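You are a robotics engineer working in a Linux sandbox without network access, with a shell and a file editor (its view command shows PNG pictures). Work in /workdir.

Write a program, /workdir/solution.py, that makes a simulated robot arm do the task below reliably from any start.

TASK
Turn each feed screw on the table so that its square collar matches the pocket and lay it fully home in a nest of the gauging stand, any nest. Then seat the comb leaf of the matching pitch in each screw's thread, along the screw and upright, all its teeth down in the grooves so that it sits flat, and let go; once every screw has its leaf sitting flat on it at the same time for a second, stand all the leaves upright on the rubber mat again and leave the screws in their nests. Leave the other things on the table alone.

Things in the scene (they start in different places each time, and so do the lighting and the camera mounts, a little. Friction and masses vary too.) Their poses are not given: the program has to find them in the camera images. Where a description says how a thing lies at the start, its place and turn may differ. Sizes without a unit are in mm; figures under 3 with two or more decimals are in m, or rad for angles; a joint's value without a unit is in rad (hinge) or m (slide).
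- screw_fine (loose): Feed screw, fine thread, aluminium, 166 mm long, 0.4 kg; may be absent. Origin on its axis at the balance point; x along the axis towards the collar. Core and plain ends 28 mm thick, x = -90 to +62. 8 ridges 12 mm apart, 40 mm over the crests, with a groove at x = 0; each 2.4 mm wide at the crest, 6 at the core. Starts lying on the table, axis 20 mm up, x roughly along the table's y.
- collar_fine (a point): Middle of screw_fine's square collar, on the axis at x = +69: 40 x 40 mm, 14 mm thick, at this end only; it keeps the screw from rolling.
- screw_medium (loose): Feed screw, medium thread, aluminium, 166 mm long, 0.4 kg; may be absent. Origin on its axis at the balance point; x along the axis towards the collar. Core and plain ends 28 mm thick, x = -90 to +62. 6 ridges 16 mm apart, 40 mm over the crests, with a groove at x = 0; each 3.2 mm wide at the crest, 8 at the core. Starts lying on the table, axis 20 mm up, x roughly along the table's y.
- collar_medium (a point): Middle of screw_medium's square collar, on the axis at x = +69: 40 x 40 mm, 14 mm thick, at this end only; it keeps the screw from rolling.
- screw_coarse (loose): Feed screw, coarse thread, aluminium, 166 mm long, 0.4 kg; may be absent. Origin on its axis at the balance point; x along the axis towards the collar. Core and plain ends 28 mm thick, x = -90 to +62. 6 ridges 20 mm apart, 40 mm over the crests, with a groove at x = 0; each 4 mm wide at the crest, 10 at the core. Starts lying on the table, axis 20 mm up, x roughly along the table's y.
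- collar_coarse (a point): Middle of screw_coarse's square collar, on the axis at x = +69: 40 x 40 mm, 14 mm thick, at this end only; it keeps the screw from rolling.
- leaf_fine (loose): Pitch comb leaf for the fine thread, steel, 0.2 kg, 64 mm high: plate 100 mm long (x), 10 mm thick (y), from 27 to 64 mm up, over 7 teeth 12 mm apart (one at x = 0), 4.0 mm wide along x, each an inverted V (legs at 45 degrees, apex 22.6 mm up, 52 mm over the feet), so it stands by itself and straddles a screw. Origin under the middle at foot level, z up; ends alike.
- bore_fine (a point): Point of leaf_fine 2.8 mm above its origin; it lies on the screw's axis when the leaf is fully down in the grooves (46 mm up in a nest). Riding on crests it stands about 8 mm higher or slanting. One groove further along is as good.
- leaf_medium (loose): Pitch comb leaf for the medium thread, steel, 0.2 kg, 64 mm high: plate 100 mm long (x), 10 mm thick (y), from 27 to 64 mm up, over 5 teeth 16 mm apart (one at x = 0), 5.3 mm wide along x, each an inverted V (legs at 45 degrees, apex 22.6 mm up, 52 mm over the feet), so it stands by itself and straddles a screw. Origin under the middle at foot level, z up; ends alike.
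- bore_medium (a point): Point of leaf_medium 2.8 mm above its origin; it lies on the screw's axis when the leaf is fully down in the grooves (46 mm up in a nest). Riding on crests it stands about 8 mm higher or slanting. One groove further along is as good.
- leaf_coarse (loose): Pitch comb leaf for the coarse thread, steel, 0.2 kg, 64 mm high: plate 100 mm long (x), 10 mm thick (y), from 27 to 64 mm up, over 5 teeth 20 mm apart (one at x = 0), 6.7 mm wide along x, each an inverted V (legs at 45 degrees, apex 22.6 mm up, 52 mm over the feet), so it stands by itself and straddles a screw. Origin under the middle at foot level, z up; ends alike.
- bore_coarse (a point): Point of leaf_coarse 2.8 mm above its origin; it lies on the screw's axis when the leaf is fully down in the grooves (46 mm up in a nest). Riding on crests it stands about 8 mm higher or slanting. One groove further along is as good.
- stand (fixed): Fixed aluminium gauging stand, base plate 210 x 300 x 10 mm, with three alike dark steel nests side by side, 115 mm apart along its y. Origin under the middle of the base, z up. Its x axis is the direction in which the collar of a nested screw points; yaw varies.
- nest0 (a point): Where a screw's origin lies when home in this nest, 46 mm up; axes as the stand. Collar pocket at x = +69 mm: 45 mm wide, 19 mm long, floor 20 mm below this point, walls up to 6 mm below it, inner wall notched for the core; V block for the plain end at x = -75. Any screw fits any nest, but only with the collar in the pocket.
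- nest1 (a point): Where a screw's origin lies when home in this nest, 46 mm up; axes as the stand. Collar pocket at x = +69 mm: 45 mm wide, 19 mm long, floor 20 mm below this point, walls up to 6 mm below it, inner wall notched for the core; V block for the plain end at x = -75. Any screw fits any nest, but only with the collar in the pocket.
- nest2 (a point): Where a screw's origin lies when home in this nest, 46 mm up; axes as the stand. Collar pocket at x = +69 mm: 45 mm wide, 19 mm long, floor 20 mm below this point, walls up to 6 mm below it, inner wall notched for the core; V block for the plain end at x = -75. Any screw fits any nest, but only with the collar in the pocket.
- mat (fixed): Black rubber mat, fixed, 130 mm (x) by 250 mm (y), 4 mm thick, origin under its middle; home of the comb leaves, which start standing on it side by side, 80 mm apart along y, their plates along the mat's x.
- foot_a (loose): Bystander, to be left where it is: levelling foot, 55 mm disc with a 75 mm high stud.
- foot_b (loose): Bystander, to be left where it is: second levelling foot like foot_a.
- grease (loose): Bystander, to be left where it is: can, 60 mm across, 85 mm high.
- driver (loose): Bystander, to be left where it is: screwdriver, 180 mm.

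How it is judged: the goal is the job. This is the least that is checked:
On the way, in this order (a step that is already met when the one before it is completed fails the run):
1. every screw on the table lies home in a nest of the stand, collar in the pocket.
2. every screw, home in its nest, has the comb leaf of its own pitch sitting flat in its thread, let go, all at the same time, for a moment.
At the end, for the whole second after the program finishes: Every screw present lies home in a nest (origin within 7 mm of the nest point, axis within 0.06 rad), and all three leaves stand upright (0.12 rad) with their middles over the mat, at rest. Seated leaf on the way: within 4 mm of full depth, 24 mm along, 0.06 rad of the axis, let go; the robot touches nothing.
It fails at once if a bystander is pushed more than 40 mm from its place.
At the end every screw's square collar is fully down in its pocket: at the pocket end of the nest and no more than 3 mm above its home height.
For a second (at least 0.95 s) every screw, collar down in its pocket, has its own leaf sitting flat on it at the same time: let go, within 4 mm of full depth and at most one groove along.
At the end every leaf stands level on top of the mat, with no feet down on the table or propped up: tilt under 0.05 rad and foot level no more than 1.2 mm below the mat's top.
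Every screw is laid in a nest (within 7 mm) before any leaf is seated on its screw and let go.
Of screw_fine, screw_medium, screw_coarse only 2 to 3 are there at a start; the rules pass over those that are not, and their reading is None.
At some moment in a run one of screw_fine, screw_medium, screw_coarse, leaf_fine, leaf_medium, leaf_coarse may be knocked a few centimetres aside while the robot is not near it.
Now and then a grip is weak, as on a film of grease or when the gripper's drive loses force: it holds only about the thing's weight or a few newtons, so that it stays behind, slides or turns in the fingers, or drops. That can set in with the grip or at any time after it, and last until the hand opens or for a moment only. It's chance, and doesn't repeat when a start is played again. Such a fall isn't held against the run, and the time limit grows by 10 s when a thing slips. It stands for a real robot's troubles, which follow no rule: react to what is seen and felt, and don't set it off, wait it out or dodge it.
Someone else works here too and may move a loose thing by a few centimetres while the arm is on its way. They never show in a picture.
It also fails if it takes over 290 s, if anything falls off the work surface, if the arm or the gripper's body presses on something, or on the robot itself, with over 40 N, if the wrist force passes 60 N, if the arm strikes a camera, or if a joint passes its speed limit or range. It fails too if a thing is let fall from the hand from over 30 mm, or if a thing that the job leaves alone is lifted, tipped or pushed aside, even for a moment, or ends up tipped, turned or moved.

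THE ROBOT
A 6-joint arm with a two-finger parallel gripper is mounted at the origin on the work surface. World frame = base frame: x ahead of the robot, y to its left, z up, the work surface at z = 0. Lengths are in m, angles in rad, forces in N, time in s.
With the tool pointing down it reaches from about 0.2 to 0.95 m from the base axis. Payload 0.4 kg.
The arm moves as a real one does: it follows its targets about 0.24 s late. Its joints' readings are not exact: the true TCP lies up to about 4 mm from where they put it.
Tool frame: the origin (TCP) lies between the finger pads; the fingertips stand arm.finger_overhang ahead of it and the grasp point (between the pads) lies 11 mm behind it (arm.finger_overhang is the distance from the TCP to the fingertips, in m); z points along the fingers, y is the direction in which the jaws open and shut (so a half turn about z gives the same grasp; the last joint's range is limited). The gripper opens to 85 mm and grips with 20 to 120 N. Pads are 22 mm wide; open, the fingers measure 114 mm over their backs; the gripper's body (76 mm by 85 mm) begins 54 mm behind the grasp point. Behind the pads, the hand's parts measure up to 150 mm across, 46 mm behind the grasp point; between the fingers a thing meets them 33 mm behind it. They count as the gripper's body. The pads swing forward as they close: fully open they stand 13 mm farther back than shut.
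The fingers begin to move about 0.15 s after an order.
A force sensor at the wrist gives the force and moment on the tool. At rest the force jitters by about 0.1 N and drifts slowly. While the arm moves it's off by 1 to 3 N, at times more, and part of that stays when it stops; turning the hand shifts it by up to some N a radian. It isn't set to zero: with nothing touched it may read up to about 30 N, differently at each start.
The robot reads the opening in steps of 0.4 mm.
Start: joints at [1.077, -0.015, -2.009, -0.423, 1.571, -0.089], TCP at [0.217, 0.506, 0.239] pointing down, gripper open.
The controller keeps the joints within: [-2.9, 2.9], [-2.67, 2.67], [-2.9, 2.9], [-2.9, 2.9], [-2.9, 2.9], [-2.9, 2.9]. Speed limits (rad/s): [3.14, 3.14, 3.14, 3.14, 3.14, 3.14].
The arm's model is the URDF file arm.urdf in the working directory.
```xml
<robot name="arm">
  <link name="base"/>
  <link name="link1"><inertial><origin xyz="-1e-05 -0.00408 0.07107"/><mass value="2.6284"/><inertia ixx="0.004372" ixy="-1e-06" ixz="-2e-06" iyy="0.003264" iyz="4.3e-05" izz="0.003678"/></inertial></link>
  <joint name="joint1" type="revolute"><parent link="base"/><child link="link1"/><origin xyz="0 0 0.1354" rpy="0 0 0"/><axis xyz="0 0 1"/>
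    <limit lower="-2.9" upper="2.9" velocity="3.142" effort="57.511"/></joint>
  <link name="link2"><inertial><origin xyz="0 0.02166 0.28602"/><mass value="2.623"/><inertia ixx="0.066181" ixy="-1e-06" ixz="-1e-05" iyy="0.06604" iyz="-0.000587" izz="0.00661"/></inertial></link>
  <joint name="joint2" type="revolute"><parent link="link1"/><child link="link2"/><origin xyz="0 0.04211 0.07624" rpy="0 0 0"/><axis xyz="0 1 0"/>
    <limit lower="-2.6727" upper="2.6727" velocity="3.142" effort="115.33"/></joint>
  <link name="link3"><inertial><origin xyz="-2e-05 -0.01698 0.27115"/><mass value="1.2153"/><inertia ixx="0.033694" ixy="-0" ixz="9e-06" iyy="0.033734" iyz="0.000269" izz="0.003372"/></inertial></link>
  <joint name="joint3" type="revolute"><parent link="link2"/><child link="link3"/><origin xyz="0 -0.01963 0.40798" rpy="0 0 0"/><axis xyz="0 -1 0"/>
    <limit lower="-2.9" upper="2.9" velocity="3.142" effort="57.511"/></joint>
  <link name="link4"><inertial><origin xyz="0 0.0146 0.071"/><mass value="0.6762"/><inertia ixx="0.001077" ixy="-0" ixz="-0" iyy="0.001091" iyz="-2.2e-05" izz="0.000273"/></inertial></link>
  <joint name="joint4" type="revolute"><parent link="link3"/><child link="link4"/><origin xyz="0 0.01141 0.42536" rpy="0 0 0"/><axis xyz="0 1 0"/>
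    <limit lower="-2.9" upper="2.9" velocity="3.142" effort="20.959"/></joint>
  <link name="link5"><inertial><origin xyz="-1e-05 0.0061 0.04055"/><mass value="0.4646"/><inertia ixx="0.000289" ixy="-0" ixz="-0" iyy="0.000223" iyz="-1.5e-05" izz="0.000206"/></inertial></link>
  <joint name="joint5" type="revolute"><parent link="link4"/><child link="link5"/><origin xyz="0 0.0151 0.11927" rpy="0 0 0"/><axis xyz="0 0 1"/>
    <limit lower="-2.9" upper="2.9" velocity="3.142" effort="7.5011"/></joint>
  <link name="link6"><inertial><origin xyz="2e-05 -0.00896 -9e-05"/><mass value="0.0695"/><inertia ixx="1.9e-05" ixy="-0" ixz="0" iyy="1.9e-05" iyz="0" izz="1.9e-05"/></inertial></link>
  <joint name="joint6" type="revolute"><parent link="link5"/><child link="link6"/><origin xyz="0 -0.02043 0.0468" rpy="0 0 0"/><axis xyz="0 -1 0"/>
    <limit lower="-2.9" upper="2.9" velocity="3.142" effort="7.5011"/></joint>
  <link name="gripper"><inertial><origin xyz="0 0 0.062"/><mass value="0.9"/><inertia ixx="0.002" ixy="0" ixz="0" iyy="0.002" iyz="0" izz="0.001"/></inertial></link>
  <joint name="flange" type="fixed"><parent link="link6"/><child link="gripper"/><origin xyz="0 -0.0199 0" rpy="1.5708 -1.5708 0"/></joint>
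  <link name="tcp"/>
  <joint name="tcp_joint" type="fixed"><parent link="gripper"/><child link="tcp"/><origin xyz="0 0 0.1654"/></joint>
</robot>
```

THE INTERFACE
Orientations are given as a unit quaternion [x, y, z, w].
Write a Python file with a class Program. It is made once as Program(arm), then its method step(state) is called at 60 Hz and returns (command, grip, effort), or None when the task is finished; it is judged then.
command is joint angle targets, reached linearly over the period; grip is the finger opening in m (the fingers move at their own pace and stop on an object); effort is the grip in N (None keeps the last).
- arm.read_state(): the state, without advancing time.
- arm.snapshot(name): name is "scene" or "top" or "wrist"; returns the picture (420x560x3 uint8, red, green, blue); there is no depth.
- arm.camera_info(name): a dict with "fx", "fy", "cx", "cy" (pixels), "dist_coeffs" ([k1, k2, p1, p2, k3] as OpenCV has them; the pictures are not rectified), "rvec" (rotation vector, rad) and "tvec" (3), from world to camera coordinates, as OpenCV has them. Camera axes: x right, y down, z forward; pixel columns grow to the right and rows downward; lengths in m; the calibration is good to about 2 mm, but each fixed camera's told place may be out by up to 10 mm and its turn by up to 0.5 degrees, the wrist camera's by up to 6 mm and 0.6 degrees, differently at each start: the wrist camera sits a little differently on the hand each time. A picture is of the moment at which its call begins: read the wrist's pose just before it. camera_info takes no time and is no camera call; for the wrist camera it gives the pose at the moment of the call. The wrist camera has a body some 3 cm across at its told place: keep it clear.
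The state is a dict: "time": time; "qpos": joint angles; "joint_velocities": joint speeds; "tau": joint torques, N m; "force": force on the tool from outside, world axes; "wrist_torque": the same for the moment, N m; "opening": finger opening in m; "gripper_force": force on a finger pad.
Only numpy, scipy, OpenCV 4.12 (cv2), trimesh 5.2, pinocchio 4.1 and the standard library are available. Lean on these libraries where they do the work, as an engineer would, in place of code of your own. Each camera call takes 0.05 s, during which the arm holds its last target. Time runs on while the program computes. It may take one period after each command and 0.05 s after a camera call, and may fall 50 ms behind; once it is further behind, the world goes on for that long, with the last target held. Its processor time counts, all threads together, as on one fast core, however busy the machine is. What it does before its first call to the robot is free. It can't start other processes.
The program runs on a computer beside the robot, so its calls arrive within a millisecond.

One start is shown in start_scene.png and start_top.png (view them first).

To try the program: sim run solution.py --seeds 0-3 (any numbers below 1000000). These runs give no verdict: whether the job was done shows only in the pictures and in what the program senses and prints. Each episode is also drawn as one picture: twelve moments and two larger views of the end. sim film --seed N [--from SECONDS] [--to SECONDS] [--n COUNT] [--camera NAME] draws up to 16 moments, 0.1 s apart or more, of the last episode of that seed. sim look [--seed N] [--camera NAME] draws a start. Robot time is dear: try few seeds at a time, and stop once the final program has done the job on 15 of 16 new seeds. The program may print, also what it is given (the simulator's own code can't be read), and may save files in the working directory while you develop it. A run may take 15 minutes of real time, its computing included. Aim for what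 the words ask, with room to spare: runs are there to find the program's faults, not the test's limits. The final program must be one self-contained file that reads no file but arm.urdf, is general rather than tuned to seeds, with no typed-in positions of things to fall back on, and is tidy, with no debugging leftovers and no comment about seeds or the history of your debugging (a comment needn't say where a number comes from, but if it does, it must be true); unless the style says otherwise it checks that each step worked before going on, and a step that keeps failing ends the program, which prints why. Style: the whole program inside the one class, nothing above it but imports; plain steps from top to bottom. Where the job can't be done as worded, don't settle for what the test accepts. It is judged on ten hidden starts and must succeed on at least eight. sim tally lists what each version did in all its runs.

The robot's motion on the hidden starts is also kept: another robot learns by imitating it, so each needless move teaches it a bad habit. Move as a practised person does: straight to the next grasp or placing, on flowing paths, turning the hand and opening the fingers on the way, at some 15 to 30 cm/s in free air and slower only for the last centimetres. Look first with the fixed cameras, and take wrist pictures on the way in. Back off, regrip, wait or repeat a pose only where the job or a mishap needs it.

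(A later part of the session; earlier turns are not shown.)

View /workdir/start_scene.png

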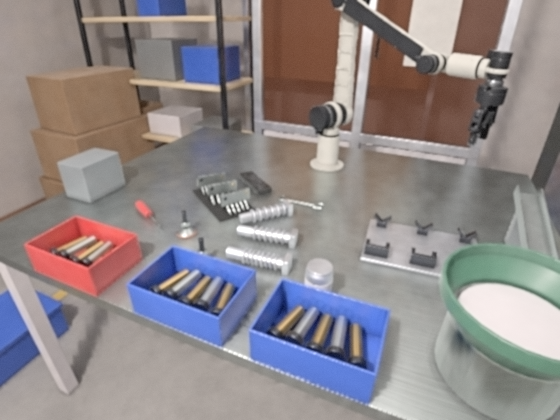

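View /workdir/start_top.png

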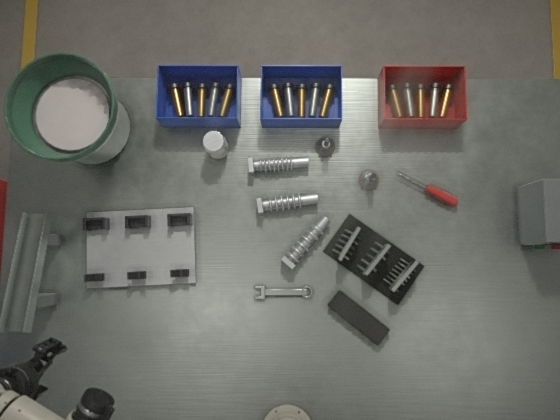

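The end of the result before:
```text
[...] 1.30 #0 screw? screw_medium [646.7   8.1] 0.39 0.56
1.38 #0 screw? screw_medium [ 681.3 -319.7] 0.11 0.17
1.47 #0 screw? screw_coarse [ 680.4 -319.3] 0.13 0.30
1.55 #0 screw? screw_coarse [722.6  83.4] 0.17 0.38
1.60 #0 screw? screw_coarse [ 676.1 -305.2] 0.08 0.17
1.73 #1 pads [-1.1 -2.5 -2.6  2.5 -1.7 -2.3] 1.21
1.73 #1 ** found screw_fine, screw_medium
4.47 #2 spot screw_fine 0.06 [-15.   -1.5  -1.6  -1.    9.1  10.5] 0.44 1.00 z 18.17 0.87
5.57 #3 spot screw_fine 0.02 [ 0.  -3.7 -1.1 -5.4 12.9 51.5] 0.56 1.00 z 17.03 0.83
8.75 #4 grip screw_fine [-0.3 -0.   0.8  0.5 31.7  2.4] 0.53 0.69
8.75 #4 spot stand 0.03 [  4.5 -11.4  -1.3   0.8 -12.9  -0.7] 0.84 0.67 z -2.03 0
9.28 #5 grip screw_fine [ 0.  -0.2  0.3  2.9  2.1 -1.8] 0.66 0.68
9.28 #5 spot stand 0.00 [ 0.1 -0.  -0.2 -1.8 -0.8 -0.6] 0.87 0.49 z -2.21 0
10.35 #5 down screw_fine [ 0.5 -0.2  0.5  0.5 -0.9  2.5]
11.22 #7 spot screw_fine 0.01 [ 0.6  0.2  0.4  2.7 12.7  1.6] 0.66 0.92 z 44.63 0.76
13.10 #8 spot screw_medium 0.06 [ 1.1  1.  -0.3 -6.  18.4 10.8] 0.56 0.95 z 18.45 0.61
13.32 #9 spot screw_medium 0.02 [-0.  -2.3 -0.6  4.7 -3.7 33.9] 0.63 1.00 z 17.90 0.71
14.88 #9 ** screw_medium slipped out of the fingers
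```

```bash
cd /workdir; cat > dev/tv.py <<'E'
import pickle,glob,sys
exec(open('/workdir/solution.py').read())
np.set_printoptions(precision=2,suppress=True,linewidth=200)
P=Program(SimpleNamespace(finger_overhang=.008));P.deadline=1e9
T={t.name:t for t in [P.stand,P.mat]+P.screws+P.leaves}
def run(g):
    try:
        while 1: next(g)
    except StopIteration as e: return e.value
def draw(view,items,s=3,mask=False):
    im=cv2.resize((255*(view.image[:,:,::-1]/255)**.75).astype('u1'),None,fx=s,fy=s,interpolation=cv2.INTER_CUBIC)
    if mask: im[cv2.resize(view.free,None,fx=s,fy=s,interpolation=0)==0,0]=120
    for sh,pose in items:
        for u in (P.project(view,P.edges(sh,pose,view.eye[:3,3])[0])+.5)*s-.5: cv2.circle(im,tuple(np.round(u).astype(int).tolist()),1,(0,0,255),-1 if s>1.6 else 0)
    return im
def load(seed): return pickle.load(open('/workdir/data/run%s.pkl'%seed,'rb'))
def V(p):
    P.mount_fix=p['fix'];P.top_shift=p['shift'];return P.make_view(p['cam'],p['state'],p['info'],p['image'])
def mont(ims,n,f='/workdir/pics/a.png'):
    while len(ims)%n: ims.append(ims[0]*0)
    cv2.imwrite(f,np.vstack([np.hstack(ims[i:i+n]) for i in range(0,len(ims),n)]))
pr=lambda T:np.r_[T[:3,3],pin.rpy.matrixToRpy(T[:3,:3])]*1000
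E
cat > dev/show.py <<'E'
exec(open('/workdir/dev/tv.py').read())
pics,log=load(sys.argv[1]);ims=[]
for k in map(int,sys.argv[2:]):
    v=V(pics[k]);n=pics[min(k+1,len(pics)-1)];it=[]
    for nm,p in n['poses'].items():
        if pics[k]['held'] and nm==pics[k]['held'][0]: p=v.hand@(n['held'] or pics[k]['held'])[1]
        if p is not None: it.append((T[nm].shape,p))
    im=draw(v,it,1.5);cv2.putText(im,str(k),(5,25),0,.8,(0,255,255),2);ims.append(im)
mont(ims,2)
E
cat > dev/lg.py <<'E'
exec(open('/workdir/dev/tv.py').read())
np.set_printoptions(precision=1)
pics,log=load(sys.argv[1]);a,b,n=float(sys.argv[2]),float(sys.argv[3]),int(sys.argv[4])
L=[l for l in log if a<=l[0]['time']<=b]
for s,q,g,h in L[::n]:
    H=P.tool_pose(s['qpos']);print('%.2f'%s['time'],H[:3,3]*1000,'%.2f'%P.heading(H),(P.tool_pose(q)-H)[:3,3]*1000,s['force']-L[0][0]['force'],'g%.0f o%.1f f%.1f'%(g*1000,s['opening']*1000,s['gripper_force']),h)
E
python3 dev/lg.py 1 8.8 15 5; python3 dev/show.py 1 2 3 4 7
```

View /workdir/pics/a.png

```text
8.82 [430.4 334.2  94.5] 0.27 [-2.1 21.5 -8.3] [0. 0. 0.] g0 o37.1 f60.4 screw_fine
8.90 [426.9 343.9  91.2] 0.22 [  4.8   4.8 -15.9] [-1.1  0.  -0.9] g0 o37.1 f60.4 screw_fine
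8.98 [426.1 349.1  86.9] 0.20 [ 10.2  -8.8 -21.5] [-1.6  0.1 -0.5] g0 o37.1 f60.4 screw_fine
9.07 [429.1 350.   81.9] 0.19 [  7.7 -10.6 -21.1] [0.3 0.3 0.7] g0 o37.1 f60.4 screw_fine
9.15 [430.6 347.7  74.1] 0.18 [  5.   -6.3 -13.9] [-0.2 -0.1  0.1] g0 o37.1 f60.4 screw_fine
9.23 [431.7 345.   67.7] 0.18 [ 3.8 -3.5 -6.6] [-0.2 -0.1 -0.4] g0 o37.1 f60.4 screw_fine
9.37 [434.6 341.7  63.5] 0.18 [ 0.9 -0.2 -1.5] [-0.  -1.1 -0.2] g0 o37.1 f60.4 screw_fine
9.45 [435.  341.9  62.7] 0.18 [ 0.5 -0.2 -1.8] [-0.4 -0.1 -0.2] g0 o37.1 f60.4 screw_fine
9.53 [434.9 342.6  62.4] 0.18 [ 0.6 -0.8 -4.1] [-0.7  0.3 -0.1] g0 o37.1 f60.4 screw_fine
9.62 [435.2 342.5  61.5] 0.18 [ 0.4 -0.7 -6.7] [-0.5  0.1  0.4] g0 o37.1 f60.4 screw_fine
9.70 [435.3 342.3  59.8] 0.18 [ 0.2 -0.6 -8.1] [-0.1 -0.   0.4] g0 o37.1 f60.4 screw_fine
9.78 [435.3 342.1  57.2] 0.18 [ 0.2 -0.4 -8.5] [-0.5 -0.4  0.4] g0 o37.1 f60.4 screw_fine
9.87 [435.4 342.   54.4] 0.18 [ 0.1 -0.2 -8.6] [-0.1 -0.2 -0. ] g0 o37.1 f60.4 screw_fine
9.95 [435.4 341.9  51.5] 0.18 [ 0.1 -0.1 -8.6] [-0.4 -0.2 -0.4] g0 o37.1 f60.4 screw_fine
10.03 [435.4 341.8  48.7] 0.18 [ 0.1 -0.1 -8.1] [-0.1 -0.2 -0. ] g0 o37.1 f60.4 screw_fine
10.12 [435.5 341.8  45.8] 0.18 [ 0.1 -0.1 -6.4] [-0.2 -0.3  0.2] g0 o37.1 f60.4 screw_fine
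10.20 [435.6 341.7  43.5] 0.18 [-0.1  0.  -4.4] [-0.  -0.4  1.3] g0 o37.1 f60.5 screw_fine
10.28 [435.9 341.7  41.9] 0.18 [-0.3  0.1 -3.8] [-0.7 -1.   2.6] g0 o37.1 f60.6 screw_fine
10.37 [436.1 341.7  41. ] 0.18 [-0.6  0.1  0. ] [-5.1 -3.8  9. ] g56 o37.1 f61.2 None
10.45 [436.2 341.8  40.9] 0.18 [-0.7 -0.   0.1] [-6.6 -5.1 12.3] g56 o37.1 f61.4 None
10.53 [436.2 341.7  40.8] 0.18 [-0.7  0.   0.3] [-0.4 -0.4  2.6] g56 o40.7 f0.0 None
10.62 [436.1 341.8  40.8] 0.18 [-0.6 -0.1  2.2] [-0.2 -0.3  2.8] g56 o52.7 f0.0 None
10.70 [436.  341.8  40.7] 0.18 [-0.5 -0.1 11.9] [-0.5 -0.2  3.4] g56 o55.9 f0.0 None
10.78 [435.4 341.3  41.6] 0.18 [ 0.2  0.5 27.4] [-0.1  0.7  2.6] g56 o55.9 f0.0 None
10.87 [434.7 340.5  46.9] 0.18 [ 0.8  1.3 40.7] [-1.1  0.1  2.8] g56 o55.9 f0.0 None
10.95 [434.6 339.9  57.2] 0.18 [ 0.9  1.9 39.6] [0.  0.4 3.8] g56 o55.9 f0.0 None
11.03 [435.  340.6  70.5] 0.18 [ 0.5  1.1 27.6] [-1.  -0.5  4.4] g56 o55.9 f0.0 None
11.22 [435.2 341.3  89.3] 0.18 [0.3 0.4 6. ] [-0.3  0.1  3.8] g56 o55.9 f0.0 None
11.30 [435.  341.6  92.4] 0.18 [ 2.8 -3.4  1.6] [-0.4  0.1  3.5] g56 o55.9 f0.0 None
11.38 [434.7 341.9  93.4] 0.18 [  9.4 -13.8   0.6] [-0.  -0.   3.5] g56 o55.9 f0.0 None
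11.47 [436.  339.9  93.6] 0.16 [ 18.5 -28.2   0.4] [-0.1  0.2  2.9] g56 o55.9 f0.0 None
11.55 [440.6 333.6  93.9] 0.12 [ 27.1 -42.7   0.1] [-1.1  0.1  4.3] g56 o55.9 f0.0 None
11.63 [448.1 322.7  94.1] 0.06 [ 33.4 -53.7  -0.1] [-2.   0.3  3.5] g56 o55.9 f0.0 None
11.72 [457.9 307.2  93.7] -0.03 [ 36.3 -58.1   0.3] [-0.6 -1.1  3.8] g56 o55.9 f0.0 None
11.80 [469.4 289.3  93.7] -0.14 [ 37.2 -59.9   0.3] [-0.2  1.2  3.4] g56 o55.9 f0.0 None
11.88 [481.9 270.6  94.8] -0.25 [ 37.3 -60.9  -0.8] [-1.9  1.2  5.1] g56 o55.9 f0.0 None
11.97 [494.6 251.4  95.6] -0.37 [ 37.  -61.5  -1.6] [ 0.3 -1.3  3.6] g56 o55.9 f0.0 None
12.05 [507.1 231.8  95.8] -0.49 [ 37.  -61.6  -1.8] [0.5 0.4 3.1] g56 o55.9 f0.0 None
12.13 [519.6 212.2  95.9] -0.60 [ 37.  -61.7  -1.8] [-0.6  0.9  2.6] g56 o55.9 f0.0 None
12.22 [532.1 192.5  95.9] -0.72 [ 36.9 -61.7  -1.9] [-0.2  0.9  4.8] g56 o55.9 f0.0 None
12.30 [544.6 172.9  96. ] -0.83 [ 36.9 -61.8  -1.9] [-0.   0.6  4. ] g56 o55.9 f0.0 None
12.38 [557.1 153.2  96. ] -0.95 [ 36.9 -61.9  -2. ] [-0.4  0.6  2.8] g56 o55.9 f0.0 None
12.47 [569.6 133.5  96. ] -1.07 [ 36.9 -61.9  -2. ] [-1.6  1.5  4.2] g56 o55.9 f0.0 None
12.55 [582.1 113.9  96.1] -1.18 [ 36.9 -62.   -2. ] [-0.   1.4  5.1] g56 o55.9 f0.0 None
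12.63 [594.6  94.2  96.1] -1.30 [ 36.8 -62.   -2.1] [-1.1  1.1  4.6] g56 o55.9 f0.0 None
12.72 [607.1  74.5  96.1] -1.42 [ 36.  -60.8  -2.1] [-1.9 -0.1  5.4] g56 o55.9 f0.0 None
12.80 [619.5  54.9  96.2] -1.53 [ 31.6 -53.8  -4. ] [-0.5  1.   3.7] g56 o55.9 f0.0 None
12.88 [631.2  35.4  96.1] -1.64 [ 23.7 -40.4  -9. ] [0.2 1.3 3.7] g56 o55.9 f0.0 None
13.02 [645.   10.3  93.6] -1.77 [ 10.3 -15.9 -14.7] [-0.9  0.6  3.8] g56 o55.9 f0.0 None
13.10 [649.4   2.   90. ] -1.82 [  4.6  -5.3 -21.4] [-0.9  1.9  3.9] g56 o55.9 f0.0 None
13.23 [652.6  -2.8  80.2] -1.85 [  0.8   0.1 -20.3] [0.4 1.5 3.8] g56 o55.9 f0.0 None
13.32 [653.6  -3.1  73.5] -1.86 [  0.2  -0.4 -17.9] [-0.1  2.2  3.5] g56 o55.9 f0.0 None
13.40 [654.6  -3.1  67.9] -1.85 [ -1.3  -0.6 -16.3] [-0.7  1.3  3.4] g56 o55.9 f0.0 None
13.48 [655.2  -3.2  62.9] -1.85 [ -3.2   0.1 -17.8] [-1.   1.2  3.7] g56 o55.9 f0.0 None
13.57 [654.7  -3.3  57.5] -1.84 [ -3.4   0.4 -20.8] [-0.6  1.2  4.1] g56 o55.9 f0.0 None
13.65 [653.8  -3.1  51.2] -1.83 [ -2.2   0.2 -22.4] [-0.   1.6  3.3] g56 o55.9 f0.0 None
13.73 [652.8  -3.   43.9] -1.82 [ -1.1   0.1 -22.5] [-0.6  1.6  3.5] g56 o55.9 f0.0 None
13.82 [652.3  -3.   36.4] -1.81 [ -0.6  -0.  -21.5] [0.  0.8 2.9] g56 o55.9 f0.0 None
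13.90 [652.   -2.9  28.9] -1.81 [ -0.3  -0.  -16.4] [-0.4  1.5  3.4] g56 o55.9 f0.0 None
13.98 [651.7  -2.9  22.3] -1.81 [ 0.  -0.1 -8.7] [-0.7  1.8  3.7] g56 o55.9 f0.0 None
14.07 [651.5  -2.9  18. ] -1.81 [ 0.2 -0.1 -3.1] [-0.8  1.3  3.4] g0 o55.9 f0.0 None
14.15 [651.6  -2.8  16.1] -1.81 [ 0.1 -0.1 -1.2] [-0.4  1.5  3.5] g0 o55.9 f0.0 None
14.23 [651.8  -2.9  15.6] -1.81 [-0.1 -0.1 -0.7] [-0.5  1.6  3.7] g0 o50.3 f0.0 None
14.32 [651.9  -2.9  15.5] -1.81 [-0.2 -0.1 -0.6] [-6.9  2.1 12.6] g0 o38.3 f42.2 None
14.40 [652.3  -2.9  15.8] -1.81 [-0.6 -0.  -0.6] [-2.5  1.7  8.4] g0 o37.1 f59.4 screw_medium
14.48 [652.3  -2.9  15.8] -1.81 [-0.5 -0.   5.8] [-2.6  1.7  8.3] g0 o37.1 f59.4 screw_medium
14.57 [652.2  -2.9  15.8] -1.81 [-0.5 -0.  19.8] [0.6 1.5 5.4] g0 o37.1 f59.3 screw_medium
14.65 [650.4  -2.6  17. ] -1.81 [ 1.3 -0.4 37.6] [-0.8  1.2  1.2] g0 o39.1 f14.7 screw_medium
14.73 [649.6  -1.8  24.9] -1.81 [ 1.1  0.1 48.4] [-1.8  2.   1.6] g0 o39.1 f12.4 screw_medium
14.82 [649.7  -2.6  38.6] -1.81 [-4.6  7.5 50.9] [0.5 1.2 4.1] g0 o34.3 f2.0 screw_medium
```

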